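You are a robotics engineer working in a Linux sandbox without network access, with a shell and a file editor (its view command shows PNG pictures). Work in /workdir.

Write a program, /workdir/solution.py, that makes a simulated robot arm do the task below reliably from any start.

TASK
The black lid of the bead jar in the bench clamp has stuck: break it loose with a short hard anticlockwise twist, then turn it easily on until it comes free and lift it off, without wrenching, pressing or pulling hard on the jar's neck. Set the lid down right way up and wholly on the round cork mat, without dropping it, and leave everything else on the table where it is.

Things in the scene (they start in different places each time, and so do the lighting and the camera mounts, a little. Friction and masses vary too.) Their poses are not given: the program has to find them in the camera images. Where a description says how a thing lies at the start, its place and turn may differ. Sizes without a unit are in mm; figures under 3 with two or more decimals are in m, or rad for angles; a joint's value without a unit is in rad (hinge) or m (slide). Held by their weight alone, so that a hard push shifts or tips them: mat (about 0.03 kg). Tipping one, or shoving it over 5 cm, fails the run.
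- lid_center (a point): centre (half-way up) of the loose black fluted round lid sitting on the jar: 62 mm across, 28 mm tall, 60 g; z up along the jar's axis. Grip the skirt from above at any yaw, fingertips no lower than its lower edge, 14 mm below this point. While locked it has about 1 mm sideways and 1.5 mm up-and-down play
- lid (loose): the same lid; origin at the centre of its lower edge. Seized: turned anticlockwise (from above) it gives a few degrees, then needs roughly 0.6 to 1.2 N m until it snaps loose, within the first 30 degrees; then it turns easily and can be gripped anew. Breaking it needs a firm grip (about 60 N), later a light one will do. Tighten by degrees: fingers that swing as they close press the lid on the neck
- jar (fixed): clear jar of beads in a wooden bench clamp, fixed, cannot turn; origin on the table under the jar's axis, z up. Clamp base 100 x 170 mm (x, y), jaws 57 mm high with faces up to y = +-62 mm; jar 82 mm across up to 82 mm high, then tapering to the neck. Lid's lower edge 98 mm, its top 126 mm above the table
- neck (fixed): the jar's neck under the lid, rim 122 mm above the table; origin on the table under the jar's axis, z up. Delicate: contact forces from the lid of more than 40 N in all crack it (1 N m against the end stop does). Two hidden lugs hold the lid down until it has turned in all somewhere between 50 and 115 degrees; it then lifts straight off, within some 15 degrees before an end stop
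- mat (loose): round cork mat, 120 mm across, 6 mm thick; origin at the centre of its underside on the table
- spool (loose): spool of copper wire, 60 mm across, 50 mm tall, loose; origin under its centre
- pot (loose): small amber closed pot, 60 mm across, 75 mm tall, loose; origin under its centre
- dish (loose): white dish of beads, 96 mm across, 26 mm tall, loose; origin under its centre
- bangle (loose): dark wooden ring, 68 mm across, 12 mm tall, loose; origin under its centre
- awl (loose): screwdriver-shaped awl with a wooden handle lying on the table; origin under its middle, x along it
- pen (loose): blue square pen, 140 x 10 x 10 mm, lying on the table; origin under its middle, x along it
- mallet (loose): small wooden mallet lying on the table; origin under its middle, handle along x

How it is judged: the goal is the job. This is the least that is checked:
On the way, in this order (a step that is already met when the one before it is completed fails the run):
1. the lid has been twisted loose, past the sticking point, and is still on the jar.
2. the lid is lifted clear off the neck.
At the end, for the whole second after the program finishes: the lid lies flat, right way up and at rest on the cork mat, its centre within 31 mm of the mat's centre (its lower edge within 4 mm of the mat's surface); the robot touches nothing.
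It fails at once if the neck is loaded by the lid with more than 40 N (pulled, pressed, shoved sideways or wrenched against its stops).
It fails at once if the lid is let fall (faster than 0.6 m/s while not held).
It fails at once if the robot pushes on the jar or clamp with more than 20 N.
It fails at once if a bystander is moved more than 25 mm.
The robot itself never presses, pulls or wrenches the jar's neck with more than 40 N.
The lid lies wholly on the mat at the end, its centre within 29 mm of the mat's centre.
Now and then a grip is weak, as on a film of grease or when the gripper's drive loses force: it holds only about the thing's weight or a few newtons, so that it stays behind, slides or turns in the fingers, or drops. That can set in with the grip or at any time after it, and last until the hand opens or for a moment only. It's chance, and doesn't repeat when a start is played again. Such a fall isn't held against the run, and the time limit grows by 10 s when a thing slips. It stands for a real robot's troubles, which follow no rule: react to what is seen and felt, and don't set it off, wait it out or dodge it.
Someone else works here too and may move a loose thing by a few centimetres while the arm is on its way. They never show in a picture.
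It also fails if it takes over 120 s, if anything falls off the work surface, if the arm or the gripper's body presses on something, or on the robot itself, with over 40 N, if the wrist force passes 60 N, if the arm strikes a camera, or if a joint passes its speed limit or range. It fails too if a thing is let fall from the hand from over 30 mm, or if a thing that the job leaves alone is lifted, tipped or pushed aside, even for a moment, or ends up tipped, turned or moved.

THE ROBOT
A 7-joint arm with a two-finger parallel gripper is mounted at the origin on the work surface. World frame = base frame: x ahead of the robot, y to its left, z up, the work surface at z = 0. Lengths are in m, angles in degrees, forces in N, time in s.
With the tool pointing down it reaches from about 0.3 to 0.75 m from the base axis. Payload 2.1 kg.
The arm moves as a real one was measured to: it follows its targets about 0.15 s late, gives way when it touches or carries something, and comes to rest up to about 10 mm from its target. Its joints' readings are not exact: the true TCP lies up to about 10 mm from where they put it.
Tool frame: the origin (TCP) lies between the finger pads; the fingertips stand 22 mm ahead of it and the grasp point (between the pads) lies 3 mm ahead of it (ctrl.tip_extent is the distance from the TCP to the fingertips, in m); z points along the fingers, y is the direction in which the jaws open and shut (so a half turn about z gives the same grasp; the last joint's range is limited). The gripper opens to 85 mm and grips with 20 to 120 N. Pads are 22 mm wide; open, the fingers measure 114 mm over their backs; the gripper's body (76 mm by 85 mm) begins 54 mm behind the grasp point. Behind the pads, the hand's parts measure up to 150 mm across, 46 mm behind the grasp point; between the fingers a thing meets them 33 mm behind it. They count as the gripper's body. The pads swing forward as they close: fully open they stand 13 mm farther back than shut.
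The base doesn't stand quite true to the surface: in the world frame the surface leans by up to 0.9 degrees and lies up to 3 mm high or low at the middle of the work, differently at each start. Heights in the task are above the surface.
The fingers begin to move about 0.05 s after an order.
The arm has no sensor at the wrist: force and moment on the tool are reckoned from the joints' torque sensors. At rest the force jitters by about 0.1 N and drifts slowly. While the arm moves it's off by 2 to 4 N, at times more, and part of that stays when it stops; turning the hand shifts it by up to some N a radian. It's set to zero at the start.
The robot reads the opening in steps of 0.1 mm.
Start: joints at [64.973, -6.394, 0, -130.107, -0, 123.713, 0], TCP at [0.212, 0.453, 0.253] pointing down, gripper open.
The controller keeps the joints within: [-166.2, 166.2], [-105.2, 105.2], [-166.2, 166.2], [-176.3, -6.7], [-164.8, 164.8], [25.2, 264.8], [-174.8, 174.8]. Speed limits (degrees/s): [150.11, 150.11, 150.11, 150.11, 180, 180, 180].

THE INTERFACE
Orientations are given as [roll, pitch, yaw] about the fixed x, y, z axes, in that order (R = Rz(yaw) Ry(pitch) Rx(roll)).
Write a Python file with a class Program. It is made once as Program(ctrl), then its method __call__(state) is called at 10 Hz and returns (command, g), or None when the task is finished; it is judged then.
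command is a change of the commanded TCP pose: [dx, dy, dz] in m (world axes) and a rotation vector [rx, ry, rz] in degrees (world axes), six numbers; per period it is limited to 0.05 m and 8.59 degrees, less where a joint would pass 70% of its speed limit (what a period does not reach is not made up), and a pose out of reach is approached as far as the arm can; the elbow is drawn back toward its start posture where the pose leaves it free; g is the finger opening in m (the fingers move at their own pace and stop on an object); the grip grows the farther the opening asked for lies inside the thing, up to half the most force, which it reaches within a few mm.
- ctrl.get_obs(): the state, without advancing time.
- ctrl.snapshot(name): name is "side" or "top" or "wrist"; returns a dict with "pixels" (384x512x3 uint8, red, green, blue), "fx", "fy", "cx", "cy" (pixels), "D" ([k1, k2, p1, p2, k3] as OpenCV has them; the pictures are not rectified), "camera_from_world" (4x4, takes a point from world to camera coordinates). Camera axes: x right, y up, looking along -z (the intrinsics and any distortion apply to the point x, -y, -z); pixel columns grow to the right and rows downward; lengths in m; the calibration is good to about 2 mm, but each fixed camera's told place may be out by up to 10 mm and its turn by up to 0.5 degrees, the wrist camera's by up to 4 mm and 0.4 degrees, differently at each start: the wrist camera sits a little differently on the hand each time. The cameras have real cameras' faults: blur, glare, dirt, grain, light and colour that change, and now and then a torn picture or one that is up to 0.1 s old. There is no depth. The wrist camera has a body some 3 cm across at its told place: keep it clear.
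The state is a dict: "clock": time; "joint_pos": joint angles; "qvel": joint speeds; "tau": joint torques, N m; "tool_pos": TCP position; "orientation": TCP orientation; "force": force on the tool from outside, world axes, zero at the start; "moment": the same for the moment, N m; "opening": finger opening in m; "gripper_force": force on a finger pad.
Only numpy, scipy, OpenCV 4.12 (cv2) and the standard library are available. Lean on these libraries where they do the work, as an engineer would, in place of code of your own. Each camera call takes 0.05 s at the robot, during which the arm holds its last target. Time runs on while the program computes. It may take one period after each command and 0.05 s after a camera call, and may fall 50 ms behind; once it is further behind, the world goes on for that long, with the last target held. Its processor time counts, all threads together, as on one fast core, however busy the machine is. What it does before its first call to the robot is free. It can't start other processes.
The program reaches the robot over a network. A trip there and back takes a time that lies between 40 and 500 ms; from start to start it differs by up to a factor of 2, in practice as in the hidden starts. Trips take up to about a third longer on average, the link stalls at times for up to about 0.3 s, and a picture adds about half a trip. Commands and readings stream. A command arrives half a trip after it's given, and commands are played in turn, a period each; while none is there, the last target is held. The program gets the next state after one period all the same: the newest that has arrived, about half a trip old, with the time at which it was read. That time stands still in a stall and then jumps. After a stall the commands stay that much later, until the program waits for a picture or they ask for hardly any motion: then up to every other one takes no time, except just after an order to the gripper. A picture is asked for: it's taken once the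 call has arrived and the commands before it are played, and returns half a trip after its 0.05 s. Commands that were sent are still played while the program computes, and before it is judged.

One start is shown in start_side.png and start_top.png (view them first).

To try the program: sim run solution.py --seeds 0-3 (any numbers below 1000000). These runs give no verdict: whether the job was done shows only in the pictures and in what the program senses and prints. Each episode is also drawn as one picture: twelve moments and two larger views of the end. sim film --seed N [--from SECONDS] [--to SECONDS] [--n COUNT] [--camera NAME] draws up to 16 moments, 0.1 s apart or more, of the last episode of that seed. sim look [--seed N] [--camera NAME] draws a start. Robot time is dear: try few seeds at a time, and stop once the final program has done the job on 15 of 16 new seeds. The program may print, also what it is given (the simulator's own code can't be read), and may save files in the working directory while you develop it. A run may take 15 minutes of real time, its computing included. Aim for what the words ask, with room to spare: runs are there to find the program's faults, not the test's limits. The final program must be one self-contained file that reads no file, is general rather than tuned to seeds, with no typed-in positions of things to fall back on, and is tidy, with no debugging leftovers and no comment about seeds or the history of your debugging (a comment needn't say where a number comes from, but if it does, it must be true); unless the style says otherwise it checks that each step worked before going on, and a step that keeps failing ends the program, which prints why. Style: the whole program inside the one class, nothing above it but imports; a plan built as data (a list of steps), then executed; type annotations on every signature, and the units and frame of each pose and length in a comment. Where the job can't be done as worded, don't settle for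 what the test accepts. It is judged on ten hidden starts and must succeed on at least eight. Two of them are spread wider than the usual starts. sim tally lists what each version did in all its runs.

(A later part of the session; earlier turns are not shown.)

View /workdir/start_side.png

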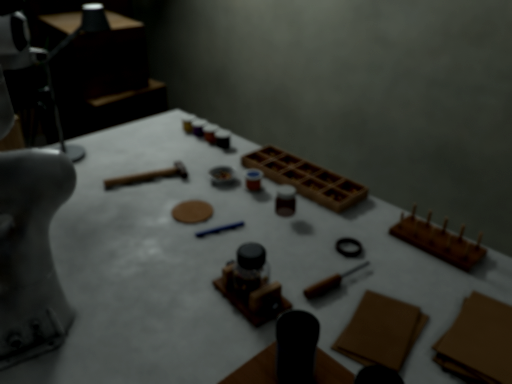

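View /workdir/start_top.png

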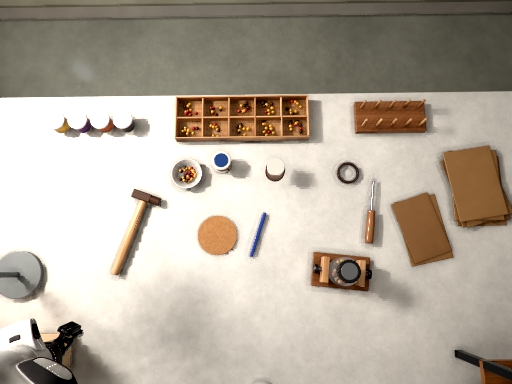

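```bash
cd /workdir; cat > dev/base.py <<'E'
import cv2,numpy as np,pickle,time
from scipy.spatial.transform import Rotation as R
from scipy.optimize import least_squares
def project(s,P):
    T=np.diag([1,-1,-1,1])@s['camera_from_world']
    c=P@T[:3,:3].T+T[:3,3]
    return c[...,:2]/c[...,2:]*[s['fx'],s['fy']]+[s['cx'],s['cy']]
def rect(s,z,lo,hi,res):
    X,Y=np.meshgrid(np.arange(lo[0],hi[0],res),np.arange(lo[1],hi[1],res),indexing='ij')
    uv=project(s,np.dstack([X,Y,np.full_like(X,z)])).astype(np.float32)
    return cv2.remap(s['pixels'].astype(np.float32),uv,None,cv2.INTER_LINEAR,borderMode=cv2.BORDER_REPLICATE),X,Y
def roundness(im,r):
    im=cv2.GaussianBlur(im,(0,0),1.0)
    gx=cv2.Sobel(im,-1,1,0)/8; gy=cv2.Sobel(im,-1,0,1)/8
    a=(gx*gx-gy*gy).sum(2); b=(2*gx*gy).sum(2); e=(gx*gx+gy*gy).sum(2)
    n=e+4*np.median(e)+1
    k=int(r+4); y,x=np.mgrid[-k:k+1,-k:k+1]; rr=np.hypot(x,y); t=np.arctan2(y,x)
    w=np.exp(-0.5*((rr-r)/0.8)**2); w/=w.sum()
    return cv2.filter2D(a/n,-1,w*np.cos(2*t))+cv2.filter2D(b/n,-1,w*np.sin(2*t))
def ring(f,r0,r1):
    k=int(r1+1); y,x=np.mgrid[-k:k+1,-k:k+1]; rr=np.hypot(x,y); w=((rr>=r0)&(rr<=r1)).astype(np.float32)
    return cv2.filter2D(f,-1,w/w.sum())
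def warm(im):
    im=cv2.GaussianBlur(im,(0,0),1.5)+8
    w=np.log(im[...,0]/im[...,2]); return w-np.median(w)
def coarse(s):
    o={};res=.0025
    for name,r,z in (('mat',.06,.006),('lid',.031,.126)):
        im,X,Y=rect(s,z,(.25,-.5),(.8,.5),res)
        ro=roundness(im,r/res); w=warm(im); wb=np.clip(w/0.12,0,1)
        if name=='mat': c=ring(wb,0,.05/res)
        else:
            g=im.mean(2); dark=np.clip((1-g/np.median(g))/0.15,0,1)
            c=np.clip(ring(wb,.045/res,.075/res)/.35,0,1)*ring(dark,0,.024/res)
        sc=ro*c; j=np.unravel_index(sc.argmax(),sc.shape); o[name]=np.array([X[j],Y[j],z])
    return o
class Base:
    def __init__(self,ctrl):
        self.c=ctrl; self.s=ctrl.get_obs(); self.p=self.s['tool_pos'].copy(); self.yaw=self.s['orientation'][2]; self.g=.085
        self.log=[]; self.pics=[]; self.tag=''; self.gen=self.run()
    def __call__(self,s):
        self.s=s
        try: c=next(self.gen)
        except StopIteration:
            pickle.dump((self.log,self.pics),open('data/%s_%d.pkl'%(self.NAME,int(time.time())),'wb')); return None
        self.p=self.p+c[:3]; self.yaw+=c[5]
        self.log.append(dict(s,p=self.p.copy(),yaw=self.yaw,g=self.g,tag=self.tag))
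        return c,self.g
    def snap(self,n):
        x=self.c.snapshot(n); self.pics.append(dict(x,name=n,tag=self.tag,s=self.c.get_obs())); return x
    def wait(self,n):
        for _ in range(n): yield np.zeros(6)
    def move(self,p,yaw=None,v=.25,w=70):
        d=np.r_[p-self.p,0,0,0 if yaw is None else yaw-self.yaw]
        n=int(np.ceil(max(np.linalg.norm(d[:3])/v,abs(d[5])/w,.2)*15))
        for k in np.diff(.5-.5*np.cos(np.linspace(0,np.pi,n+1))): yield d*k
E
cat > dev/p1.py <<'E'
class Program(Base):
    NAME='p1'
    def run(self):
        o=coarse(self.snap('top')); print(o); self.snap('side')
        L=o['lid']; az=np.degrees(np.arctan2(L[1],L[0]))
        self.tag='h1'; yield from self.move(L+[0,0,.09],az+40); yield from self.wait(10); self.snap('wrist')
        self.tag='h2'; yield from self.move(L+[0,0,.09],az-60); yield from self.wait(10); s=self.snap('wrist')
        best=(-1,)
        for z in np.arange(.11,.145,.003):
            im,X,Y=rect(s,z,L[:2]-.07,L[:2]+.07,.001); ro=roundness(im,31); j=np.unravel_index(ro.argmax(),ro.shape)
            best=max(best,(ro[j],X[j],Y[j],z))
        print(best); L=np.array(best[1:])
        self.tag='h3'; yield from self.move(L+[0,0,.05]); yield from self.wait(8)
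        for k in range(3):
            yield from self.move(self.p+L+[0,0,.05]-self.s['tool_pos']); yield from self.wait(8)
        self.snap('wrist')
        self.tag='close'; self.g=0.02; yield from self.wait(12)
        self.tag='touch'; f0=self.s['force'].copy(); p0=self.p.copy()
        for k in range(70):
            if self.s['force'][2]-f0[2]>6: break
            yield np.array([0,0,-.001,0,0,0])
        yield from self.wait(8)
        self.tag='up'; yield from self.move(p0); self.g=.085; yield from self.wait(10)
        self.tag='down'; G=L+[0,0,-.004]; yield from self.move(self.p+G-self.s['tool_pos'],v=.08); yield from self.wait(8)
        yield from self.move(self.p+G-self.s['tool_pos']); yield from self.wait(8); self.snap('wrist'); self.snap('side')
        self.tag='grip'
        for g in np.arange(.068,.054,-.001):
            self.g=g; yield from self.wait(6)
            if np.linalg.norm(self.s['force']-f0)>25: break
        self.snap('wrist')
        self.tag='twist'
        for k in range(50):
            if np.linalg.norm(self.s['force']-f0)>25: break
            yield np.array([0,0,0,0,0,.7])
        yield from self.wait(8)
        self.tag='open'; self.g=.085; yield from self.wait(8)
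E
cat dev/base.py dev/p1.py > /tmp/p1.py; sim run /tmp/p1.py --seeds 1
cat > dev/show.py <<'E'
import pickle,sys,glob,numpy as np,cv2
f=sorted(glob.glob(sys.argv[1]))[-1]; log,pics=pickle.load(open(f,'rb'))[:2]
tags=sys.argv[2].split(',') if len(sys.argv)>2 else None
step=int(sys.argv[3]) if len(sys.argv)>3 else 1
np.set_printoptions(precision=1,suppress=True,linewidth=200,floatmode='fixed')
F=lambda v,p=1,w=6:' '.join(f'{x:{w}.{p}f}' for x in v)
for l in log[::step]:
    if tags is None or l['tag'] in tags:
        o=l['orientation']
        print(f"{l['clock']:6.2f} {l['tag'][:7]:7s} p {F(l['tool_pos']*1e3)} cmd-p {F((l['p']-l['tool_pos'])*1e3,1,5)} rp {(o[0]%360)-180:4.1f} {o[1]:4.1f} y {o[2]:6.1f} {l['yaw']-o[2]:4.1f} F {F(l['force'],1,5)} M {F(l['moment'],2,5)} g {l['g']*1e3:.1f} {l['opening']*1e3:.1f} {l['gripper_force']:.1f}")
E
python3 dev/show.py 'data/p1_*'
```

```text
seed 1: ran (43.58 s, 0.12 s of it while the program computed)
  peaks (forces smoothed over 0.04 s; joint_speed as a share of its limit): {'wrist_N': 10.1, 'joint_speed': 0.39}
  printed:
    {'mat': array([0.5675, 0.1325, 0.006 ]), 'lid': array([ 0.5225, -0.07  ,  0.126 ])}
    (np.float32(0.70966464), np.float64(0.5315000000000003), np.float64(-0.09199999999999958), np.float64(0.134))
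seed 1 drawn, picture: /workdir/pics/film_2_1.png
1 run
  0.00 h1      p  211.3  452.6  253.0 cmd-p   0.6  -0.9  -0.1 rp  0.0  0.0 y   65.0 -0.1 F   0.0   0.0   0.0 M  0.00 -0.01  0.00 g 85.0 85.4 0.0
  0.93 h1      p  211.3  452.6  253.0 cmd-p   2.2  -3.8  -0.3 rp  0.0  0.0 y   65.0 -0.2 F  -0.2   0.2  -0.0 M -0.00  0.00  0.02 g 85.0 85.4 0.0
  1.01 h1      p  211.3  452.6  253.0 cmd-p   5.0  -8.4  -0.6 rp -0.0  0.0 y   65.0 -0.5 F  -0.2   0.2  -0.0 M -0.00  0.00  0.02 g 85.0 85.4 0.0
  1.12 h1      p  211.3  452.6  253.0 cmd-p   8.9 -14.9  -1.1 rp -0.0  0.0 y   65.0 -0.9 F  -0.1   0.2   0.0 M  0.01 -0.00  0.02 g 85.0 85.4 0.0
  1.21 h1      p  211.3  452.6  253.0 cmd-p  13.8 -23.2  -1.6 rp  0.0  0.0 y   65.0 -1.4 F  -0.2   0.2   0.0 M  0.01 -0.00  0.03 g 85.0 85.0 0.0
  1.31 h1      p  211.4  452.5  252.9 cmd-p  19.7 -33.1  -2.3 rp  0.0  0.1 y   65.0 -2.1 F  -0.4   0.8   0.6 M  0.06 -0.01  0.05 g 85.0 85.0 0.0
  1.43 h1      p  212.8  451.0  252.0 cmd-p  25.2 -43.2  -2.2 rp  0.0  0.2 y   64.7 -2.6 F  -0.5   1.2   1.0 M  0.11 -0.02  0.06 g 85.0 85.0 0.0
  1.51 h1      p  215.4  448.4  250.7 cmd-p  30.5 -53.8  -1.8 rp  0.1  0.3 y   64.3 -3.0 F  -0.5   1.1   0.9 M  0.10 -0.01  0.07 g 85.0 85.0 0.0
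  1.62 h1      p  220.4  443.0  248.4 cmd-p  34.2 -63.1  -0.5 rp  0.1  0.6 y   63.5 -3.1 F   0.6   3.1  -0.0 M  0.13 -0.02  0.10 g 85.0 85.0 0.0
  1.73 h1      p  226.4  435.0  246.8 cmd-p  37.7 -71.1  -0.1 rp  0.2  0.9 y   62.8 -3.3 F   0.2   1.9   0.0 M  0.11 -0.03  0.07 g 85.0 85.0 0.0
  1.79 h1      p  230.5  428.8  246.3 cmd-p  43.8 -82.2  -0.8 rp  0.2  1.0 y   62.3 -3.9 F  -1.6   2.7  -0.5 M  0.07  0.07  0.22 g 85.0 85.0 0.0
  1.92 h1      p  239.0  414.6  245.9 cmd-p  46.4 -86.3  -1.7 rp  0.4  1.1 y   61.3 -4.1 F  -0.1   0.6   1.0 M  0.11 -0.06  0.01 g 85.0 85.0 0.0
  2.02 h1      p  247.4  399.8  245.4 cmd-p  49.4 -90.9  -2.6 rp  0.5  1.3 y   60.4 -4.4 F   1.1   2.2  -0.0 M  0.09 -0.05  0.05 g 85.0 85.0 0.0
  2.12 h1      p  256.2  384.5  244.6 cmd-p  52.7 -95.8  -3.2 rp  0.5  1.4 y   59.5 -4.7 F  -0.8   0.8   0.0 M  0.06  0.00  0.07 g 85.0 85.0 0.0
  2.23 h1      p  265.8  367.8  243.6 cmd-p  55.6 -100.0  -3.7 rp  0.6  1.6 y   58.4 -5.0 F   0.9   3.0   0.7 M  0.16 -0.08  0.12 g 85.0 85.0 0.0
  2.32 h1      p  275.1  351.4  242.6 cmd-p  59.0 -105.0  -4.2 rp  0.6  1.7 y   57.5 -5.4 F  -1.6   1.8  -0.2 M  0.07  0.04  0.18 g 85.0 85.0 0.0
  2.42 h1      p  286.0  332.4  241.4 cmd-p  61.2 -108.0  -4.6 rp  0.6  1.9 y   56.3 -5.6 F  -0.8   1.6   1.1 M  0.14 -0.08  0.14 g 85.0 85.0 0.0
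  2.52 h1      p  297.3  312.5  240.2 cmd-p  63.0 -110.1  -5.0 rp  0.6  2.0 y   55.1 -5.7 F  -0.5   1.5   0.4 M  0.09 -0.02  0.11 g 85.0 85.0 0.0
  2.62 h1      p  310.3  290.1  238.9 cmd-p  63.2 -109.9  -5.2 rp  0.7  2.0 y   53.7 -5.8 F  -0.6   2.5   0.5 M  0.13 -0.05  0.18 g 85.0 85.0 0.0
  2.72 h1      p  321.2  271.2  237.7 cmd-p  65.5 -113.1  -5.6 rp  0.7  1.9 y   52.6 -6.0 F  -0.4   2.3  -1.4 M  0.02  0.07  0.19 g 85.0 85.0 0.0
  2.81 h1      p  332.0  252.4  236.5 cmd-p  67.7 -116.2  -5.9 rp  0.7  1.9 y   51.4 -6.2 F   0.2   1.3   0.6 M  0.09 -0.08  0.06 g 85.0 85.0 0.0
  2.91 h1      p  344.4  231.0  235.1 cmd-p  68.1 -116.2  -6.0 rp  0.7  1.8 y   50.1 -6.2 F  -1.2   1.5  -0.5 M  0.05  0.04  0.15 g 85.0 85.0 0.0
  3.02 h1      p  358.5  206.7  233.6 cmd-p  66.4 -112.8  -6.0 rp  0.8  1.7 y   48.6 -6.0 F   0.5   1.3   1.7 M  0.12 -0.17  0.07 g 85.0 85.0 0.0
  3.12 h1      p  371.3  184.1  232.4 cmd-p  65.7 -110.4  -6.2 rp  0.8  1.5 y   47.2 -5.9 F   1.3   1.7  -0.4 M  0.06 -0.07  0.09 g 85.0 85.0 0.0
  3.22 h1      p  383.1  161.7  231.9 cmd-p  65.4 -107.4  -7.1 rp  0.8  1.2 y   45.8 -5.7 F  -0.1   2.0   0.2 M  0.07 -0.06  0.16 g 85.0 85.0 0.0
  3.31 h1      p  392.9  141.5  231.6 cmd-p  66.5 -105.6  -8.1 rp  0.9  0.8 y   44.6 -5.6 F  -1.7   1.5  -0.0 M  0.03  0.02  0.19 g 85.0 85.0 0.0
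  3.42 h1      p  403.8  118.3  230.9 cmd-p  65.9 -99.7  -8.6 rp  1.0  0.3 y   43.2 -5.3 F  -0.6   2.1  -0.3 M  0.02  0.04  0.20 g 85.0 85.0 0.0
  3.52 h1      p  414.7   97.7  230.2 cmd-p  64.6 -95.0  -9.0 rp  1.0 -0.1 y   41.9 -5.0 F  -0.2   2.9  -0.3 M  0.04  0.02  0.23 g 85.0 85.0 0.0
  3.62 h1      p  427.4   75.7  229.1 cmd-p  60.6 -87.7  -9.0 rp  0.7 -0.2 y   40.6 -4.6 F  -0.5   0.3  -1.5 M -0.07  0.12  0.05 g 85.0 85.0 0.0
  3.71 h1      p  437.1   59.1  228.0 cmd-p  58.7 -84.2  -8.9 rp  0.5 -0.2 y   39.7 -4.5 F  -0.3   1.9  -1.0 M -0.00  0.08  0.17 g 85.0 85.0 0.0
  3.80 h1      p  447.5   41.2  226.6 cmd-p  55.2 -78.0  -8.3 rp  0.1 -0.0 y   38.8 -4.3 F  -1.2   2.5  -0.9 M  0.03  0.10  0.24 g 85.0 85.0 0.0
  3.92 h1      p  459.8   19.8  225.0 cmd-p  48.9 -66.6  -7.4 rp -0.4  0.2 y   37.6 -3.8 F  -0.6   1.0  -0.0 M  0.01  0.00  0.10 g 85.0 85.0 0.0
  4.01 h1      p  468.6    5.0  223.9 cmd-p  45.0 -60.1  -6.8 rp -0.5  0.3 y   36.7 -3.4 F  -2.0   1.2  -0.5 M  0.01  0.08  0.17 g 85.0 85.0 0.0
  4.12 h1      p  478.2  -10.8  222.7 cmd-p  39.3 -50.8  -6.1 rp -0.5  0.4 y   35.8 -2.9 F  -0.2   0.1   0.1 M  0.01 -0.00  0.04 g 85.0 85.0 0.0
  4.22 h1      p  486.9  -24.9  221.6 cmd-p  33.3 -41.3  -5.3 rp -0.5  0.4 y   34.9 -2.3 F  -1.2   0.9  -0.8 M  0.01  0.08  0.13 g 85.0 85.0 0.0
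  4.32 h1      p  493.5  -35.3  220.6 cmd-p  28.4 -33.7  -4.5 rp -0.5  0.5 y   34.2 -1.8 F  -1.5   1.1   0.0 M  0.02  0.03  0.17 g 85.0 85.0 0.0
  4.41 h1      p  499.1  -43.9  219.6 cmd-p  23.4 -26.1  -3.6 rp -0.5  0.5 y   33.6 -1.3 F  -1.6   1.2  -0.3 M  0.04  0.07  0.15 g 85.0 85.0 0.0
  4.51 h1      p  504.6  -52.5  218.7 cmd-p  17.9 -17.5  -2.7 rp -0.5  0.5 y   33.1 -0.7 F  -1.1  -0.3  -1.3 M -0.04  0.12  0.01 g 85.0 85.0 0.0
  4.62 h1      p  510.1  -61.4  218.0 cmd-p  12.4  -8.6  -2.0 rp -0.6  0.4 y   32.5 -0.1 F  -1.9  -0.2   0.7 M  0.00 -0.01  0.06 g 85.0 85.0 0.0
  4.72 h1      p  513.5  -66.2  217.5 cmd-p   9.0  -3.8  -1.5 rp -0.6  0.4 y   32.2  0.2 F  -1.8   1.6  -0.4 M  0.03  0.08  0.19 g 85.0 85.0 0.0
  4.78 h1      p  515.4  -68.5  217.1 cmd-p   7.1  -1.5  -1.1 rp -0.6  0.4 y   32.0  0.3 F  -1.5   1.4   0.5 M  0.04 -0.01  0.16 g 85.0 85.0 0.0
  4.92 h1      p  517.9  -70.6  216.4 cmd-p   4.6   0.6  -0.4 rp -0.6  0.4 y   31.9  0.5 F  -1.7   0.1   1.1 M  0.04 -0.05  0.07 g 85.0 85.0 0.0
  5.01 h1      p  518.5  -70.6  216.2 cmd-p   4.0   0.6  -0.2 rp -0.7  0.5 y   31.9  0.5 F  -1.5  -0.4   0.8 M  0.01 -0.03 -0.00 g 85.0 85.0 0.0
  5.12 h1      p  518.7  -70.2  216.2 cmd-p   3.8   0.2  -0.2 rp -0.7  0.5 y   31.9  0.5 F  -1.3   0.3   1.5 M  0.06 -0.08  0.04 g 85.0 85.0 0.0
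  5.22 h1      p  518.7  -70.1  216.2 cmd-p   3.8   0.1  -0.2 rp -0.7  0.5 y   31.9  0.5 F  -1.3   0.5   1.7 M  0.06 -0.10  0.07 g 85.0 85.0 0.0
  5.31 h1      p  518.7  -70.2  216.2 cmd-p   3.8   0.2  -0.2 rp -0.7  0.5 y   31.9  0.5 F  -1.4   0.7   1.7 M  0.07 -0.10  0.10 g 85.0 85.0 0.0
  5.42 h1      p  518.7  -70.3  216.2 cmd-p   3.8   0.3  -0.2 rp -0.7  0.5 y   31.9  0.5 F  -1.4   0.6   1.9 M  0.07 -0.12  0.08 g 85.0 85.0 0.0
  5.52 h2      p  518.7  -70.3  216.2 cmd-p   3.8   0.3  -0.2 rp -0.7  0.5 y   31.9 -0.0 F  -1.4   0.5   1.9 M  0.08 -0.11  0.08 g 85.0 85.0 0.0
  6.08 h2      p  518.7  -70.4  216.2 cmd-p   3.8   0.4  -0.2 rp -0.6  0.5 y   31.9 -1.5 F  -1.8   0.4   2.1 M  0.07 -0.11  0.07 g 85.0 85.0 0.0
  6.17 h2      p  518.7  -70.4  216.2 cmd-p   3.8   0.4  -0.2 rp -0.6  0.5 y   31.9 -4.0 F  -2.0   0.4   1.9 M  0.06 -0.09  0.08 g 85.0 85.0 0.0
  6.28 h2      p  518.7  -70.4  216.2 cmd-p   3.8   0.4  -0.2 rp -0.6  0.5 y   31.9 -7.4 F  -2.2   0.5   1.9 M  0.07 -0.07  0.09 g 85.0 85.0 0.0
  6.38 h2      p  518.7  -70.4  216.2 cmd-p   3.8   0.4  -0.2 rp -0.6  0.5 y   31.9 -11.7 F  -2.3   0.6   1.8 M  0.07 -0.09  0.09 g 85.0 85.0 0.0
  6.45 h2      p  518.7  -70.4  216.2 cmd-p   3.8   0.4  -0.2 rp -0.6  0.5 y   31.9 -16.8 F  -2.2   0.8   1.9 M  0.07 -0.10  0.11 g 85.0 85.0 0.0
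  6.58 h2      p  518.7  -70.6  216.1 cmd-p   3.8   0.6  -0.1 rp -0.6  0.4 y   31.5 -22.1 F  -1.1   1.4   1.0 M  0.08 -0.03  0.14 g 85.0 85.0 0.0
  6.68 h2      p  518.6  -71.0  216.1 cmd-p   3.9   1.0  -0.1 rp -0.5  0.3 y   29.8 -26.6 F  -1.8   1.3   1.2 M  0.08 -0.05  0.14 g 85.0 85.0 0.0
  6.78 h2      p  518.6  -71.0  216.1 cmd-p   3.9   1.0  -0.1 rp -0.5  0.3 y   27.4 -30.9 F  -1.7   0.7   0.8 M  0.05 -0.01  0.08 g 85.0 85.0 0.0
  6.88 h2      p  518.7  -70.7  216.1 cmd-p   3.8   0.7  -0.1 rp -0.5  0.3 y   23.8 -34.3 F  -1.4   1.2  -0.0 M  0.05  0.05  0.11 g 85.0 85.0 0.0
  6.95 h2      p  518.7  -70.6  216.1 cmd-p   3.8   0.6  -0.1 rp -0.6  0.2 y   20.6 -38.2 F  -1.6   1.5   1.4 M  0.07 -0.08  0.12 g 85.0 85.0 0.0
  7.07 h2      p  518.7  -70.5  216.1 cmd-p   3.8   0.5  -0.1 rp -0.6  0.2 y   14.8 -39.5 F  -2.4  -1.6   0.3 M -0.02  0.02 -0.15 g 85.0 85.0 0.0
  7.15 h2      p  518.7  -70.6  216.1 cmd-p   3.8   0.6  -0.1 rp -0.6  0.1 y   10.0 -41.7 F  -3.0   0.7  -0.2 M  0.05  0.08  0.02 g 85.0 85.0 0.0
  7.28 h2      p  518.7  -70.6  216.1 cmd-p   3.8   0.6  -0.1 rp -0.6  0.0 y    2.2 -40.6 F  -3.0   0.7   0.4 M  0.05  0.03  0.00 g 85.0 85.0 0.0
  7.38 h2      p  518.7  -70.5  216.1 cmd-p   3.8   0.5  -0.1 rp -0.6 -0.0 y   -4.4 -40.2 F  -2.7  -0.5   1.4 M -0.03 -0.05 -0.11 g 85.0 85.0 0.0
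  7.47 h2      p  518.7  -70.5  216.1 cmd-p   3.8   0.5  -0.1 rp -0.6 -0.1 y  -10.8 -39.6 F  -5.0   1.3  -0.8 M  0.11  0.18 -0.09 g 85.0 85.0 0.0
  7.58 h2      p  518.7  -70.5  216.1 cmd-p   3.8   0.5  -0.1 rp -0.6 -0.2 y  -18.4 -37.0 F  -4.2   1.5   1.2 M  0.02  0.00 -0.10 g 85.0 85.0 0.0
  7.67 h2      p  518.7  -70.5  216.1 cmd-p   3.8   0.5  -0.1 rp -0.6 -0.2 y  -25.4 -34.3 F  -3.5   1.8   0.4 M  0.07  0.03 -0.10 g 85.0 85.0 0.0
  7.77 h2      p  518.7  -70.4  216.1 cmd-p   3.8   0.4  -0.1 rp -0.5 -0.3 y  -31.6 -31.5 F  -3.9   2.3   2.0 M -0.02 -0.05 -0.12 g 85.0 85.0 0.0
  7.88 h2      p  518.7  -70.4  216.1 cmd-p   3.8   0.4  -0.1 rp -0.5 -0.4 y  -39.2 -26.4 F  -4.1   1.3  -0.3 M  0.10  0.07 -0.23 g 85.0 85.0 0.0
  7.97 h2      p  518.7  -70.4  216.1 cmd-p   3.8   0.4  -0.1 rp -0.4 -0.4 y  -44.7 -22.4 F  -2.9   2.0   1.2 M  0.02 -0.02 -0.14 g 85.0 85.0 0.0
  8.07 h2      p  518.7  -70.4  216.1 cmd-p   3.8   0.4  -0.1 rp -0.4 -0.4 y  -50.2 -17.4 F  -5.1   5.1   1.2 M  0.08  0.04 -0.24 g 85.0 85.0 0.0
  8.18 h2      p  518.7  -70.4  216.1 cmd-p   3.8   0.4  -0.1 rp -0.4 -0.5 y  -55.0 -12.6 F  -3.7   3.4   1.1 M  0.03  0.00 -0.22 g 85.0 85.0 0.0
  8.28 h2      p  518.7  -70.5  216.1 cmd-p   3.8   0.5  -0.1 rp -0.3 -0.5 y  -59.3 -8.3 F  -6.1   2.8   0.9 M  0.04  0.07 -0.44 g 85.0 85.0 0.0
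  8.38 h2      p  518.7  -70.5  216.1 cmd-p   3.8   0.5  -0.1 rp -0.3 -0.5 y  -62.2 -5.5 F  -5.5   2.8   1.2 M -0.00  0.05 -0.41 g 85.0 85.0 0.0
  8.44 h2      p  518.7  -70.5  216.1 cmd-p   3.8   0.5  -0.1 rp -0.3 -0.5 y  -63.8 -3.9 F  -5.5   4.2  -0.9 M  0.21  0.07 -0.40 g 85.0 85.0 0.0
  8.54 h2      p  518.7  -70.5  216.1 cmd-p   3.8   0.5  -0.1 rp -0.3 -0.5 y  -65.3 -2.3 F  -5.6   4.0   0.4 M  0.10  0.07 -0.42 g 85.0 85.0 0.0
  8.68 h2      p  518.7  -70.6  216.1 cmd-p   3.8   0.6  -0.1 rp -0.3 -0.5 y  -66.2 -1.4 F  -5.9   3.9   0.7 M  0.07  0.07 -0.45 g 85.0 85.0 0.0
  8.78 h2      p  518.7  -70.6  216.1 cmd-p   3.8   0.6  -0.1 rp -0.3 -0.5 y  -66.5 -1.1 F  -5.7   4.6   0.4 M  0.11  0.06 -0.42 g 85.0 85.0 0.0
  8.88 h2      p  518.7  -70.7  216.1 cmd-p   3.8   0.7  -0.1 rp -0.3 -0.5 y  -66.6 -1.0 F  -6.0   4.5   1.0 M  0.07  0.08 -0.46 g 85.0 85.0 0.0
  8.98 h2      p  518.7  -70.7  216.1 cmd-p   3.8   0.7  -0.1 rp -0.3 -0.5 y  -66.6 -1.0 F  -6.1   4.6   0.8 M  0.09  0.07 -0.47 g 85.0 85.0 0.0
  9.05 h2      p  518.7  -70.6  216.1 cmd-p   3.8   0.6  -0.1 rp -0.3 -0.5 y  -66.6 -1.0 F  -5.9   4.5   0.7 M  0.09  0.07 -0.46 g 85.0 85.0 0.0
  9.17 h3      p  518.7  -70.6  216.1 cmd-p   6.1  -4.9  -8.1 rp -0.3 -0.5 y  -66.7 -1.0 F  -5.9   4.2   0.8 M  0.07  0.06 -0.45 g 85.0 85.0 0.0
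  9.78 h3      p  518.6  -70.7  216.1 cmd-p  10.6 -15.8 -24.1 rp -0.3 -0.5 y  -66.7 -1.0 F  -5.9   4.4   1.1 M  0.05  0.06 -0.46 g 85.0 85.0 0.0
  9.89 h3      p  518.7  -70.7  216.1 cmd-p  12.8 -21.3 -32.1 rp -0.3 -0.5 y  -66.7 -1.0 F  -6.0   4.4   1.1 M  0.06  0.08 -0.46 g 85.0 85.0 0.0
  9.99 h3      p  518.6  -70.7  216.1 cmd-p  12.9 -21.3 -32.1 rp -0.3 -0.5 y  -66.7 -1.0 F  -6.1   4.3   1.0 M  0.07  0.07 -0.47 g 85.0 85.0 0.0
 10.08 h3      p  518.4  -71.3  215.4 cmd-p  13.1 -20.7 -31.4 rp -0.3 -0.5 y  -66.7 -0.9 F  -4.7   4.6   2.1 M  0.07  0.01 -0.37 g 85.0 85.0 0.0
 10.19 h3      p  517.6  -76.0  209.3 cmd-p  13.9 -16.0 -25.3 rp -0.7 -0.3 y  -67.2 -0.4 F  -2.9   5.8   2.4 M  0.14  0.00 -0.18 g 85.0 85.0 0.0
 10.29 h3      p  519.0  -85.0  196.7 cmd-p  12.5  -7.0 -12.7 rp -1.0 -0.4 y  -67.9  0.2 F  -4.3   4.7   0.5 M  0.11  0.03 -0.32 g 85.0 85.0 0.0
 10.38 h3      p  521.1  -92.1  185.0 cmd-p  10.4   0.1  -1.0 rp -1.3 -0.4 y  -68.1  0.5 F  -5.3   3.9   0.3 M -0.06  0.03 -0.40 g 85.0 85.0 0.0
 10.47 h3      p  523.3  -94.5  179.8 cmd-p   8.2   2.5   4.2 rp -1.4 -0.4 y  -68.2  0.5 F  -3.5   4.8   0.2 M -0.01 -0.05 -0.26 g 85.0 85.0 0.0
 10.59 h3      p  526.6  -93.7  180.8 cmd-p   4.9   1.7   3.2 rp -1.3 -0.5 y  -68.0  0.4 F  -3.8   4.3  -0.4 M  0.17 -0.03 -0.31 g 85.0 85.0 0.0
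 10.66 h3      p  528.0  -93.2  182.0 cmd-p   3.5   1.2   2.0 rp -1.1 -0.6 y  -68.0  0.3 F  -4.1   3.7  -0.3 M  0.19 -0.01 -0.33 g 85.0 85.0 0.0
 10.79 h3      p  528.5  -92.8  182.4 cmd-p   3.7   1.0   2.0 rp -1.1 -0.6 y  -67.9  0.3 F  -4.3   3.3  -0.5 M  0.16  0.02 -0.33 g 85.0 85.0 0.0
 10.89 h3      p  528.5  -92.9  182.4 cmd-p   5.3   1.6   2.8 rp -1.1 -0.6 y  -67.9  0.3 F  -3.7   3.6  -0.4 M  0.17 -0.00 -0.29 g 85.0 85.0 0.0
 10.97 h3      p  528.5  -93.0  182.4 cmd-p   6.0   1.9   3.2 rp -1.1 -0.6 y  -67.9  0.3 F  -3.9   3.7  -0.7 M  0.19 -0.00 -0.31 g 85.0 85.0 0.0
 11.07 h3      p  528.5  -93.0  182.4 cmd-p   6.0   1.9   3.3 rp -1.1 -0.6 y  -68.0  0.3 F  -3.7   3.8  -0.8 M  0.19  0.00 -0.28 g 85.0 85.0 0.0
 11.18 h3      p  528.5  -92.9  182.3 cmd-p   6.0   1.8   3.3 rp -1.1 -0.5 y  -67.9  0.3 F  -3.7   3.7  -0.7 M  0.19  0.01 -0.28 g 85.0 85.0 0.0
 11.28 h3      p  528.7  -92.7  182.5 cmd-p   5.8   1.5   3.2 rp -1.0 -0.5 y  -67.9  0.3 F  -4.1   2.6  -1.1 M  0.19  0.02 -0.32 g 85.0 85.0 0.0
 11.38 h3      p  529.6  -92.3  183.3 cmd-p   4.9   1.1   2.3 rp -0.9 -0.6 y  -67.9  0.2 F  -3.2   4.0  -0.3 M  0.16 -0.01 -0.24 g 85.0 85.0 0.0
 11.47 h3      p  530.6  -92.0  184.1 cmd-p   3.9   0.8   1.5 rp -0.8 -0.6 y  -67.8  0.2 F  -3.6   3.0   0.0 M  0.12 -0.00 -0.30 g 85.0 85.0 0.0
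 11.58 h3      p  531.1  -91.8  184.6 cmd-p   3.4   0.6   1.0 rp -0.8 -0.6 y  -67.8  0.2 F  -3.4   3.1  -0.4 M  0.14 -0.00 -0.27 g 85.0 85.0 0.0
 11.68 h3      p  531.1  -91.9  184.6 cmd-p   3.4   0.7   1.0 rp -0.8 -0.6 y  -67.8  0.2 F  -3.8   2.7  -0.6 M  0.16  0.00 -0.30 g 85.0 85.0 0.0
 11.76 h3      p  531.1  -92.0  184.6 cmd-p   3.4   0.8   1.0 rp -0.8 -0.6 y  -67.8  0.2 F  -3.7   3.0  -0.9 M  0.19  0.01 -0.29 g 85.0 85.0 0.0
< truncated lines 109-289 >
...   p  533.0  -91.1  132.4 cmd-p   2.3  -0.9  -3.1 rp -0.5 -0.4 y  -67.7  0.1 F  -4.7   6.1   1.5 M  0.52  0.01 -0.35 g 59.0 60.7 41.8
 31.35 grip    p  533.0  -91.1  132.4 cmd-p   2.3  -0.9  -3.1 rp -0.5 -0.4 y  -67.7  0.1 F  -4.7   6.1   1.5 M  0.54  0.00 -0.36 g 59.0 60.7 41.8
 31.47 grip    p  533.0  -91.1  132.4 cmd-p   2.3  -0.9  -3.1 rp -0.5 -0.4 y  -67.7  0.1 F  -4.7   6.0   1.5 M  0.53  0.01 -0.36 g 59.0 60.7 41.8
 31.57 grip    p  533.0  -91.1  132.4 cmd-p   2.3  -0.9  -3.1 rp -0.5 -0.4 y  -67.7  0.1 F  -4.7   6.0   1.5 M  0.53  0.01 -0.37 g 59.0 60.7 41.8
 31.68 grip    p  533.2  -91.2  132.6 cmd-p   2.1  -0.8  -3.3 rp -0.5 -0.4 y  -67.7  0.1 F  -4.5   5.7  -0.1 M  0.49 -0.07 -0.37 g 59.0 60.2 63.2
 31.75 grip    p  533.2  -91.2  132.6 cmd-p   2.1  -0.8  -3.3 rp -0.5 -0.4 y  -67.7  0.1 F  -4.7   5.9   0.6 M  0.57  0.02 -0.38 g 59.0 60.2 63.3
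 31.87 grip    p  533.2  -91.2  132.6 cmd-p   2.1  -0.8  -3.3 rp -0.5 -0.4 y  -67.7  0.1 F  -4.9   6.0   0.7 M  0.57  0.03 -0.39 g 58.0 60.2 63.3
 31.96 grip    p  533.2  -91.2  132.6 cmd-p   2.1  -0.8  -3.3 rp -0.5 -0.4 y  -67.7  0.1 F  -4.8   6.0   0.6 M  0.58  0.02 -0.39 g 58.0 60.2 63.3
 32.07 grip    p  533.2  -91.2  132.6 cmd-p   2.1  -0.8  -3.3 rp -0.5 -0.4 y  -67.7  0.1 F  -4.8   6.0   0.7 M  0.57  0.02 -0.39 g 58.0 60.2 63.3
 32.17 grip    p  533.2  -91.2  132.6 cmd-p   2.1  -0.8  -3.3 rp -0.5 -0.4 y  -67.7  0.1 F  -4.8   6.1   0.7 M  0.58  0.03 -0.38 g 58.0 60.2 63.3
 32.26 grip    p  533.2  -91.2  132.6 cmd-p   2.1  -0.8  -3.3 rp -0.5 -0.4 y  -67.7  0.1 F  -4.9   6.0   0.9 M  0.58  0.04 -0.38 g 58.0 60.2 63.8
 32.33 grip    p  533.2  -91.2  132.6 cmd-p   2.1  -0.8  -3.3 rp -0.5 -0.4 y  -67.7  0.1 F  -4.8   6.0   0.9 M  0.57  0.04 -0.38 g 58.0 60.2 63.8
 32.47 grip    p  533.2  -91.2  132.6 cmd-p   2.1  -0.8  -3.3 rp -0.5 -0.4 y  -67.7  0.1 F  -4.9   6.0   1.0 M  0.57  0.05 -0.38 g 57.0 60.2 63.8
 32.58 grip    p  533.2  -91.2  132.6 cmd-p   2.1  -0.8  -3.3 rp -0.5 -0.4 y  -67.7  0.1 F  -4.9   6.0   1.0 M  0.57  0.06 -0.40 g 57.0 60.2 63.8
 32.67 grip    p  533.2  -91.2  132.6 cmd-p   2.1  -0.8  -3.3 rp -0.5 -0.4 y  -67.7  0.1 F  -5.0   6.0   1.0 M  0.58  0.05 -0.38 g 57.0 60.2 63.8
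 32.77 grip    p  533.2  -91.2  132.6 cmd-p   2.1  -0.8  -3.3 rp -0.5 -0.4 y  -67.7  0.1 F  -5.0   6.0   1.0 M  0.56  0.04 -0.38 g 57.0 60.2 63.8
 32.87 grip    p  533.2  -91.2  132.6 cmd-p   2.1  -0.8  -3.3 rp -0.5 -0.4 y  -67.7  0.1 F  -4.9   6.0   0.9 M  0.57  0.05 -0.39 g 57.0 60.2 63.8
 32.97 grip    p  533.2  -91.2  132.6 cmd-p   2.1  -0.8  -3.3 rp -0.5 -0.4 y  -67.7  0.1 F  -5.0   6.0   1.1 M  0.56  0.06 -0.40 g 57.0 60.2 63.8
 33.06 grip    p  533.2  -91.2  132.6 cmd-p   2.1  -0.8  -3.3 rp -0.5 -0.4 y  -67.7  0.1 F  -5.0   5.9   1.0 M  0.57  0.06 -0.40 g 56.0 60.2 63.8
 33.16 grip    p  533.2  -91.2  132.6 cmd-p   2.1  -0.8  -3.3 rp -0.5 -0.4 y  -67.7  0.1 F  -5.0   5.9   1.0 M  0.56  0.05 -0.39 g 56.0 60.2 63.8
 33.25 grip    p  533.2  -91.2  132.6 cmd-p   2.1  -0.8  -3.3 rp -0.5 -0.4 y  -67.7  0.1 F  -5.1   6.0   1.0 M  0.56  0.05 -0.40 g 56.0 60.2 63.8
 33.37 grip    p  533.2  -91.2  132.6 cmd-p   2.1  -0.8  -3.3 rp -0.5 -0.4 y  -67.7  0.1 F  -5.0   5.9   1.1 M  0.57  0.06 -0.40 g 56.0 60.2 63.8
 33.46 grip    p  533.2  -91.2  132.6 cmd-p   2.1  -0.8  -3.3 rp -0.5 -0.4 y  -67.7  0.1 F  -5.1   5.9   1.0 M  0.56  0.06 -0.40 g 56.0 60.2 63.8
 33.57 grip    p  533.2  -91.2  132.6 cmd-p   2.1  -0.8  -3.3 rp -0.5 -0.4 y  -67.7  0.1 F  -5.1   5.9   1.1 M  0.55  0.06 -0.40 g 56.0 60.2 63.8
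 33.66 grip    p  533.2  -91.2  132.6 cmd-p   2.1  -0.8  -3.3 rp -0.5 -0.4 y  -67.7  0.1 F  -5.1   5.9   1.0 M  0.56  0.06 -0.40 g 55.0 60.2 63.8
 33.77 grip    p  533.2  -91.2  132.6 cmd-p   2.1  -0.8  -3.3 rp -0.5 -0.4 y  -67.7  0.1 F  -5.0   6.0   1.0 M  0.56  0.05 -0.40 g 55.0 60.2 63.8
 33.87 grip    p  533.2  -91.2  132.6 cmd-p   2.1  -0.8  -3.3 rp -0.5 -0.4 y  -67.7  0.1 F  -5.1   6.0   0.9 M  0.57  0.06 -0.40 g 55.0 60.2 63.8
 33.96 grip    p  533.2  -91.2  132.6 cmd-p   2.1  -0.8  -3.3 rp -0.5 -0.4 y  -67.7  0.1 F  -5.1   5.9   1.0 M  0.56  0.06 -0.39 g 55.0 60.2 63.8
 34.07 grip    p  533.2  -91.2  132.6 cmd-p   2.1  -0.8  -3.3 rp -0.5 -0.4 y  -67.7  0.1 F  -5.0   5.8   0.9 M  0.56  0.06 -0.39 g 55.0 60.2 63.8
 34.16 grip    p  533.2  -91.2  132.6 cmd-p   2.1  -0.8  -3.3 rp -0.5 -0.4 y  -67.7  0.1 F  -5.1   5.9   0.9 M  0.56  0.07 -0.40 g 55.0 60.2 63.8
 34.25 grip    p  533.2  -91.2  132.6 cmd-p   2.1  -0.8  -3.3 rp -0.5 -0.4 y  -67.7  0.1 F  -5.1   5.9   1.0 M  0.57  0.06 -0.40 g 54.0 60.2 63.8
 34.36 grip    p  533.2  -91.2  132.6 cmd-p   2.1  -0.8  -3.3 rp -0.5 -0.4 y  -67.7  0.1 F  -5.1   5.8   1.0 M  0.56  0.05 -0.40 g 54.0 60.2 63.8
 34.47 grip    p  533.2  -91.2  132.6 cmd-p   2.1  -0.8  -3.3 rp -0.5 -0.4 y  -67.7  0.1 F  -5.2   5.8   1.1 M  0.55  0.05 -0.40 g 54.0 60.2 63.8
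 34.58 grip    p  533.2  -91.2  132.6 cmd-p   2.1  -0.8  -3.3 rp -0.5 -0.4 y  -67.7  0.1 F  -5.1   5.9   1.1 M  0.55  0.05 -0.41 g 54.0 60.2 63.8
 34.67 grip    p  533.2  -91.2  132.6 cmd-p   2.1  -0.8  -3.3 rp -0.5 -0.4 y  -67.7  0.1 F  -5.2   5.8   1.1 M  0.56  0.06 -0.41 g 54.0 60.2 63.8
 34.77 grip    p  533.2  -91.2  132.6 cmd-p   2.1  -0.8  -3.3 rp -0.5 -0.4 y  -67.7  0.1 F  -5.1   5.9   1.0 M  0.57  0.05 -0.40 g 54.0 60.2 63.8
 34.88 twist   p  533.2  -91.2  132.6 cmd-p   2.1  -0.8  -3.3 rp -0.5 -0.4 y  -67.7  0.8 F  -5.1   5.8   1.1 M  0.56  0.05 -0.40 g 54.0 60.2 63.8
 35.43 twist   p  533.2  -91.2  132.6 cmd-p   2.1  -0.8  -3.3 rp -0.5 -0.4 y  -67.7  1.5 F  -5.2   5.8   1.1 M  0.56  0.06 -0.40 g 54.0 60.2 63.8
 35.54 twist   p  533.2  -91.2  132.6 cmd-p   2.1  -0.8  -3.3 rp -0.5 -0.4 y  -67.7  2.2 F  -5.2   5.8   1.1 M  0.55  0.06 -0.40 g 54.0 60.2 63.8
 35.61 twist   p  533.2  -91.2  132.6 cmd-p   2.1  -0.8  -3.3 rp -0.5 -0.4 y  -67.7  2.9 F  -5.2   5.8   1.1 M  0.56  0.06 -0.41 g 54.0 60.2 63.8
 35.72 twist   p  533.2  -91.2  132.6 cmd-p   2.1  -0.8  -3.3 rp -0.5 -0.4 y  -67.7  3.6 F  -5.3   5.9   1.2 M  0.54  0.06 -0.42 g 54.0 60.2 63.8
 35.83 twist   p  533.2  -91.2  132.6 cmd-p   2.1  -0.8  -3.3 rp -0.5 -0.4 y  -67.6  4.2 F  -5.3   6.0   1.2 M  0.44  0.04 -0.44 g 54.0 60.2 63.8
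 35.93 twist   p  533.2  -91.3  132.6 cmd-p   2.1  -0.7  -3.3 rp -0.5 -0.4 y  -67.2  4.5 F  -5.1   5.1   2.2 M  0.33  0.04 -0.42 g 54.0 60.2 63.8
 36.04 twist   p  533.2  -91.3  132.6 cmd-p   2.1  -0.7  -3.3 rp -0.5 -0.4 y  -66.5  4.5 F  -5.5   4.7   3.5 M  0.22  0.07 -0.43 g 54.0 60.2 63.8
 36.14 twist   p  533.2  -91.3  132.6 cmd-p   2.1  -0.7  -3.3 rp -0.5 -0.4 y  -65.9  4.6 F  -5.5   4.5   2.7 M  0.29  0.12 -0.44 g 54.0 60.2 63.8
 36.23 twist   p  533.2  -91.3  132.6 cmd-p   2.1  -0.7  -3.3 rp -0.5 -0.4 y  -65.3  4.7 F  -6.0   5.0   3.2 M  0.27  0.16 -0.46 g 54.0 60.2 63.8
 36.33 twist   p  533.2  -91.3  132.6 cmd-p   2.1  -0.7  -3.3 rp -0.5 -0.4 y  -64.6  4.7 F  -6.5   4.3   3.7 M  0.24  0.20 -0.50 g 54.0 60.2 63.8
 36.43 twist   p  533.2  -91.2  132.6 cmd-p   2.1  -0.8  -3.3 rp -0.5 -0.3 y  -63.9  4.7 F  -5.8   3.7   3.9 M  0.23  0.20 -0.44 g 54.0 60.2 63.8
 36.54 twist   p  533.2  -91.2  132.6 cmd-p   2.1  -0.8  -3.3 rp -0.5 -0.3 y  -63.1  4.6 F  -5.4   4.2   2.5 M  0.36  0.21 -0.39 g 54.0 60.2 63.8
 36.62 twist   p  533.2  -91.2  132.6 cmd-p   2.1  -0.8  -3.3 rp -0.5 -0.3 y  -62.6  4.8 F  -3.0   3.3   1.6 M  0.17 -0.34 -0.39 g 54.0 60.0 63.9
 36.74 twist   p  533.3  -91.4  132.6 cmd-p   2.0  -0.6  -3.3 rp -0.5 -0.3 y  -61.9  4.7 F  -2.1   2.7   0.5 M  0.04 -0.74 -0.47 g 54.0 60.0 64.4
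 36.80 twist   p  533.4  -91.4  132.6 cmd-p   1.9  -0.6  -3.3 rp -0.5 -0.3 y  -61.5  5.1 F  -1.5   2.6  -0.6 M  0.11 -0.75 -0.42 g 54.0 60.0 64.3
 36.93 twist   p  533.5  -91.5  132.6 cmd-p   1.8  -0.5  -3.4 rp -0.5 -0.3 y  -60.8  5.0 F  -1.9   2.1   1.0 M -0.02 -0.75 -0.65 g 54.0 60.0 64.4
 37.02 twist   p  533.5  -91.5  132.6 cmd-p   1.8  -0.5  -3.4 rp -0.5 -0.3 y  -60.4  5.3 F  -1.6   2.1   0.9 M  0.08 -0.76 -0.76 g 54.0 60.0 64.4
 37.14 twist   p  533.6  -91.5  132.7 cmd-p   1.7  -0.5  -3.4 rp -0.4 -0.3 y  -59.9  5.6 F  -1.8   2.8   0.7 M  0.05 -0.76 -0.94 g 54.0 60.0 64.4
 37.22 twist   p  533.6  -91.6  132.7 cmd-p   1.7  -0.4  -3.4 rp -0.4 -0.3 y  -59.6  6.0 F  -1.6   2.6   0.3 M  0.09 -0.77 -1.03 g 54.0 60.0 64.4
 37.34 twist   p  533.6  -91.6  132.7 cmd-p   1.7  -0.4  -3.4 rp -0.4 -0.3 y  -59.1  6.2 F  -1.2   2.6  -0.1 M  0.04 -0.77 -1.14 g 54.0 60.0 64.4
 37.43 twist   p  533.7  -91.6  132.7 cmd-p   1.6  -0.4  -3.4 rp -0.4 -0.3 y  -58.8  6.5 F  -0.8   3.3  -0.4 M  0.15 -0.78 -1.24 g 54.0 60.0 64.5
 37.53 twist   p  533.9  -91.6  132.7 cmd-p   1.4  -0.4  -3.4 rp -0.4 -0.3 y  -58.2  6.7 F  -1.4   3.6   0.5 M  0.14 -0.84 -1.16 g 54.0 60.0 64.4
 37.62 twist   p  534.1  -91.6  132.7 cmd-p   1.2  -0.4  -3.5 rp -0.3 -0.3 y  -57.5  6.7 F  -0.8   3.1  -0.3 M  0.09 -0.88 -1.08 g 54.0 60.0 64.4
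 37.73 twist   p  534.5  -91.5  132.8 cmd-p   0.8  -0.5  -3.5 rp -0.3 -0.4 y  -56.6  6.5 F  -0.9   4.1  -0.4 M  0.17 -0.95 -0.95 g 54.0 60.0 64.4
 37.83 twist   p  534.7  -91.5  132.8 cmd-p   0.6  -0.5  -3.5 rp -0.3 -0.4 y  -55.8  6.4 F  -1.5   4.1  -0.1 M  0.17 -0.95 -1.08 g 54.0 60.0 64.5
 37.92 twist   p  534.9  -91.4  132.8 cmd-p   0.4  -0.6  -3.6 rp -0.3 -0.4 y  -55.1  6.4 F  -1.4   4.8   0.0 M  0.18 -0.95 -1.02 g 54.0 60.0 64.5
 38.03 twist   p  534.9  -91.4  132.9 cmd-p   0.4  -0.6  -3.6 rp -0.3 -0.4 y  -54.5  6.5 F  -1.8   4.7   0.1 M  0.20 -0.84 -0.94 g 54.0 60.0 64.5
 38.12 twist   p  534.9  -91.3  132.8 cmd-p   0.4  -0.7  -3.5 rp -0.3 -0.4 y  -53.6  6.3 F  -0.6   4.0   0.1 M  0.16 -0.97 -0.79 g 54.0 60.0 64.5
 38.24 twist   p  534.9  -91.3  132.8 cmd-p   0.4  -0.7  -3.5 rp -0.3 -0.4 y  -52.6  6.0 F  -0.4   3.4  -0.4 M  0.13 -0.95 -0.61 g 54.0 60.0 64.4
 38.33 twist   p  534.9  -91.3  132.8 cmd-p   0.4  -0.7  -3.5 rp -0.3 -0.4 y  -51.8  5.9 F   0.4   1.8  -0.6 M  0.13 -0.94 -0.51 g 54.0 60.0 64.4
 38.43 twist   p  535.0  -91.2  132.8 cmd-p   0.3  -0.8  -3.5 rp -0.3 -0.3 y  -50.8  5.6 F   0.3   0.3  -0.6 M  0.06 -0.99 -0.50 g 54.0 60.0 64.4
 38.53 twist   p  535.0  -91.1  132.8 cmd-p   0.3  -0.9  -3.5 rp -0.3 -0.3 y  -49.9  5.4 F  -0.6   2.3   0.1 M  0.06 -1.00 -0.46 g 54.0 60.0 64.4
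 38.64 twist   p  535.0  -91.1  132.8 cmd-p   0.3  -0.9  -3.5 rp -0.3 -0.3 y  -49.0  5.2 F   0.5   2.8   0.6 M  0.09 -0.98 -0.25 g 54.0 60.0 64.4
 38.72 twist   p  535.1  -91.0  132.8 cmd-p   0.2  -1.0  -3.5 rp -0.3 -0.3 y  -48.3  5.2 F  -0.2   3.3   1.4 M  0.01 -1.06 -0.28 g 54.0 60.0 64.4
 38.83 twist   p  535.1  -91.0  132.8 cmd-p   0.2  -1.0  -3.5 rp -0.3 -0.3 y  -47.3  4.9 F  -1.0   3.1   1.0 M  0.06 -0.89 -0.19 g 54.0 60.0 64.4
 38.93 twist   p  535.1  -90.9  132.8 cmd-p   0.2  -1.1  -3.5 rp -0.3 -0.3 y  -46.5  4.8 F  -0.6   2.8   0.9 M  0.07 -0.83 -0.14 g 54.0 60.0 64.4
 39.03 twist   p  535.1  -90.9  132.8 cmd-p   0.2  -1.1  -3.5 rp -0.3 -0.3 y  -45.7  4.7 F  -1.4   2.6   1.7 M -0.02 -0.84 -0.14 g 54.0 60.0 64.4
 39.13 twist   p  535.1  -90.9  132.8 cmd-p   0.2  -1.1  -3.5 rp -0.3 -0.3 y  -44.9  4.5 F  -1.0   3.8   1.9 M -0.01 -0.88 -0.00 g 54.0 60.0 64.4
 39.23 twist   p  535.1  -90.8  132.8 cmd-p   0.2  -1.2  -3.5 rp -0.3 -0.3 y  -44.1  4.4 F  -1.6   3.2   1.7 M  0.02 -0.85 -0.04 g 54.0 60.0 64.4
 39.33 twist   p  535.1  -90.8  132.8 cmd-p   0.2  -1.2  -3.5 rp -0.3 -0.3 y  -43.2  4.3 F  -1.5   3.3   1.6 M  0.16 -0.76  0.09 g 54.0 60.0 64.4
 39.43 twist   p  535.2  -90.7  132.8 cmd-p   0.1  -1.3  -3.5 rp -0.3 -0.3 y  -42.4  4.2 F  -2.4   3.2   1.4 M  0.38 -0.81  0.07 g 54.0 60.0 64.4
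 39.52 twist   p  535.2  -90.3  132.8 cmd-p   0.1  -1.7  -3.5 rp -0.3 -0.3 y  -41.6  4.1 F  -3.8   3.7   3.5 M  0.32 -0.32  0.21 g 54.0 60.0 64.5
 39.62 twist   p  535.3  -90.1  132.8 cmd-p   0.0  -1.9  -3.5 rp -0.3 -0.3 y  -40.7  3.9 F  -6.1   4.0   4.6 M  0.31  0.50  0.21 g 54.0 60.0 64.7
 39.74 twist   p  535.2  -89.9  132.7 cmd-p   0.1  -2.1  -3.5 rp -0.3 -0.3 y  -39.9  3.7 F  -7.6   4.2   5.2 M  0.50  0.87  0.21 g 54.0 60.0 64.8
 39.83 twist   p  535.2  -89.8  132.7 cmd-p   0.1  -2.2  -3.4 rp -0.3 -0.3 y  -39.3  3.9 F  -8.4   4.4   5.1 M  0.56  1.13  0.05 g 54.0 60.0 64.9
 39.85 twist   p  535.2  -89.8  132.7 cmd-p   0.1  -2.2  -3.4 rp -0.3 -0.3 y  -39.2  4.5 F  -9.3   4.1   5.6 M  0.56  1.20 -0.01 g 54.0 60.0 65.0
 40.03 twist   p  535.2  -89.8  132.7 cmd-p   0.1  -2.2  -3.4 rp -0.3 -0.2 y  -38.3  4.3 F  -8.9   4.1   6.7 M  0.57  1.33 -0.17 g 54.0 60.0 65.1
 40.12 twist   p  535.2  -89.8  132.7 cmd-p   0.1  -2.2  -3.4 rp -0.3 -0.2 y  -38.0  4.6 F  -9.3   4.2   7.4 M  0.57  1.35 -0.24 g 54.0 60.0 65.1
 40.24 twist   p  535.2  -89.9  132.7 cmd-p   0.1  -2.1  -3.4 rp -0.3 -0.2 y  -37.6  5.0 F -10.0   4.2   8.0 M  0.51  1.33 -0.34 g 54.0 60.0 65.1
 40.33 twist   p  535.2  -89.9  132.7 cmd-p   0.1  -2.1  -3.4 rp -0.3 -0.2 y  -37.2  4.6 F  -9.4   4.2   6.1 M  0.55  1.19 -0.33 g 54.0 60.0 65.1
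 40.43 twist   p  535.2  -90.0  132.7 cmd-p   0.1  -2.0  -3.4 rp -0.3 -0.2 y  -36.6  3.9 F  -8.1   4.8   6.2 M  0.46  0.81 -0.29 g 54.0 60.0 65.1
 40.53 twist   p  535.2  -90.0  132.7 cmd-p   0.1  -2.0  -3.4 rp -0.3 -0.2 y  -35.9  3.3 F  -6.7   4.4   5.8 M  0.43  0.63 -0.23 g 54.0 60.0 65.0
 40.64 twist   p  535.2  -90.1  132.7 cmd-p   0.1  -1.9  -3.4 rp -0.3 -0.2 y  -35.1  2.5 F  -5.1   4.2   6.6 M  0.32  0.43 -0.15 g 54.0 60.0 65.0
 40.72 twist   p  535.2  -90.1  132.7 cmd-p   0.1  -1.9  -3.4 rp -0.3 -0.2 y  -34.6  2.0 F  -5.2   3.9   5.6 M  0.38  0.43 -0.17 g 54.0 60.0 64.9
 40.83 twist   p  535.1  -90.1  132.7 cmd-p   0.2  -1.9  -3.4 rp -0.3 -0.2 y  -34.0  1.3 F  -4.8   4.3   5.0 M  0.41  0.40 -0.13 g 54.0 60.0 64.9
 40.92 twist   p  535.2  -90.1  132.7 cmd-p   0.1  -1.9  -3.4 rp -0.3 -0.2 y  -33.7  1.1 F  -4.4   4.0   5.4 M  0.37  0.39 -0.12 g 54.0 60.0 64.9
 41.02 twist   p  535.2  -90.1  132.7 cmd-p   0.2  -1.9  -3.4 rp -0.3 -0.2 y  -33.6  0.9 F  -4.5   3.9   5.5 M  0.36  0.41 -0.13 g 54.0 60.0 64.9
 41.12 open    p  535.2  -90.1  132.7 cmd-p   0.2  -1.9  -3.4 rp -0.3 -0.2 y  -33.5  0.9 F  -4.3   3.9   5.5 M  0.39  0.41 -0.11 g 85.0 60.0 64.9
 41.23 open    p  535.2  -90.1  132.7 cmd-p   0.2  -1.9  -3.4 rp -0.3 -0.2 y  -33.5  0.9 F  -4.4   3.9   5.6 M  0.36  0.42 -0.12 g 85.0 60.0 64.9
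 41.30 open    p  535.2  -90.1  132.7 cmd-p   0.2  -1.9  -3.4 rp -0.3 -0.2 y  -33.5  0.9 F  -4.4   4.1   5.7 M  0.37  0.41 -0.11 g 85.0 60.0 64.9
 41.42 open    p  535.2  -90.1  132.7 cmd-p   0.1  -1.9  -3.4 rp -0.3 -0.2 y  -33.5  0.9 F  -4.6   4.0   5.7 M  0.38  0.40 -0.12 g 85.0 60.0 64.9
 41.53 open    p  535.2  -90.1  132.7 cmd-p   0.1  -1.9  -3.4 rp -0.3 -0.2 y  -33.5  0.8 F  -4.7   4.2   5.8 M  0.38  0.42 -0.12 g 85.0 60.0 64.9
 41.64 open    p  534.5  -90.3  131.5 cmd-p   0.8  -1.7  -2.2 rp -0.3 -0.1 y  -33.4  0.8 F  -4.1   2.1   0.5 M  0.05  0.04 -0.15 g 85.0 74.0 0.0
 41.70 open    p  534.2  -90.5  130.8 cmd-p   1.1  -1.5  -1.6 rp -0.4 -0.0 y  -33.4  0.8 F  -5.0   1.7   0.7 M  0.03  0.05 -0.23 g 85.0 81.6 0.0
 41.83 open    p  534.0  -90.6  130.4 cmd-p   1.3  -1.4  -1.1 rp -0.4  0.0 y  -33.4  0.8 F  -4.4   1.1   1.8 M -0.05 -0.04 -0.23 g 85.0 85.0 0.0
```

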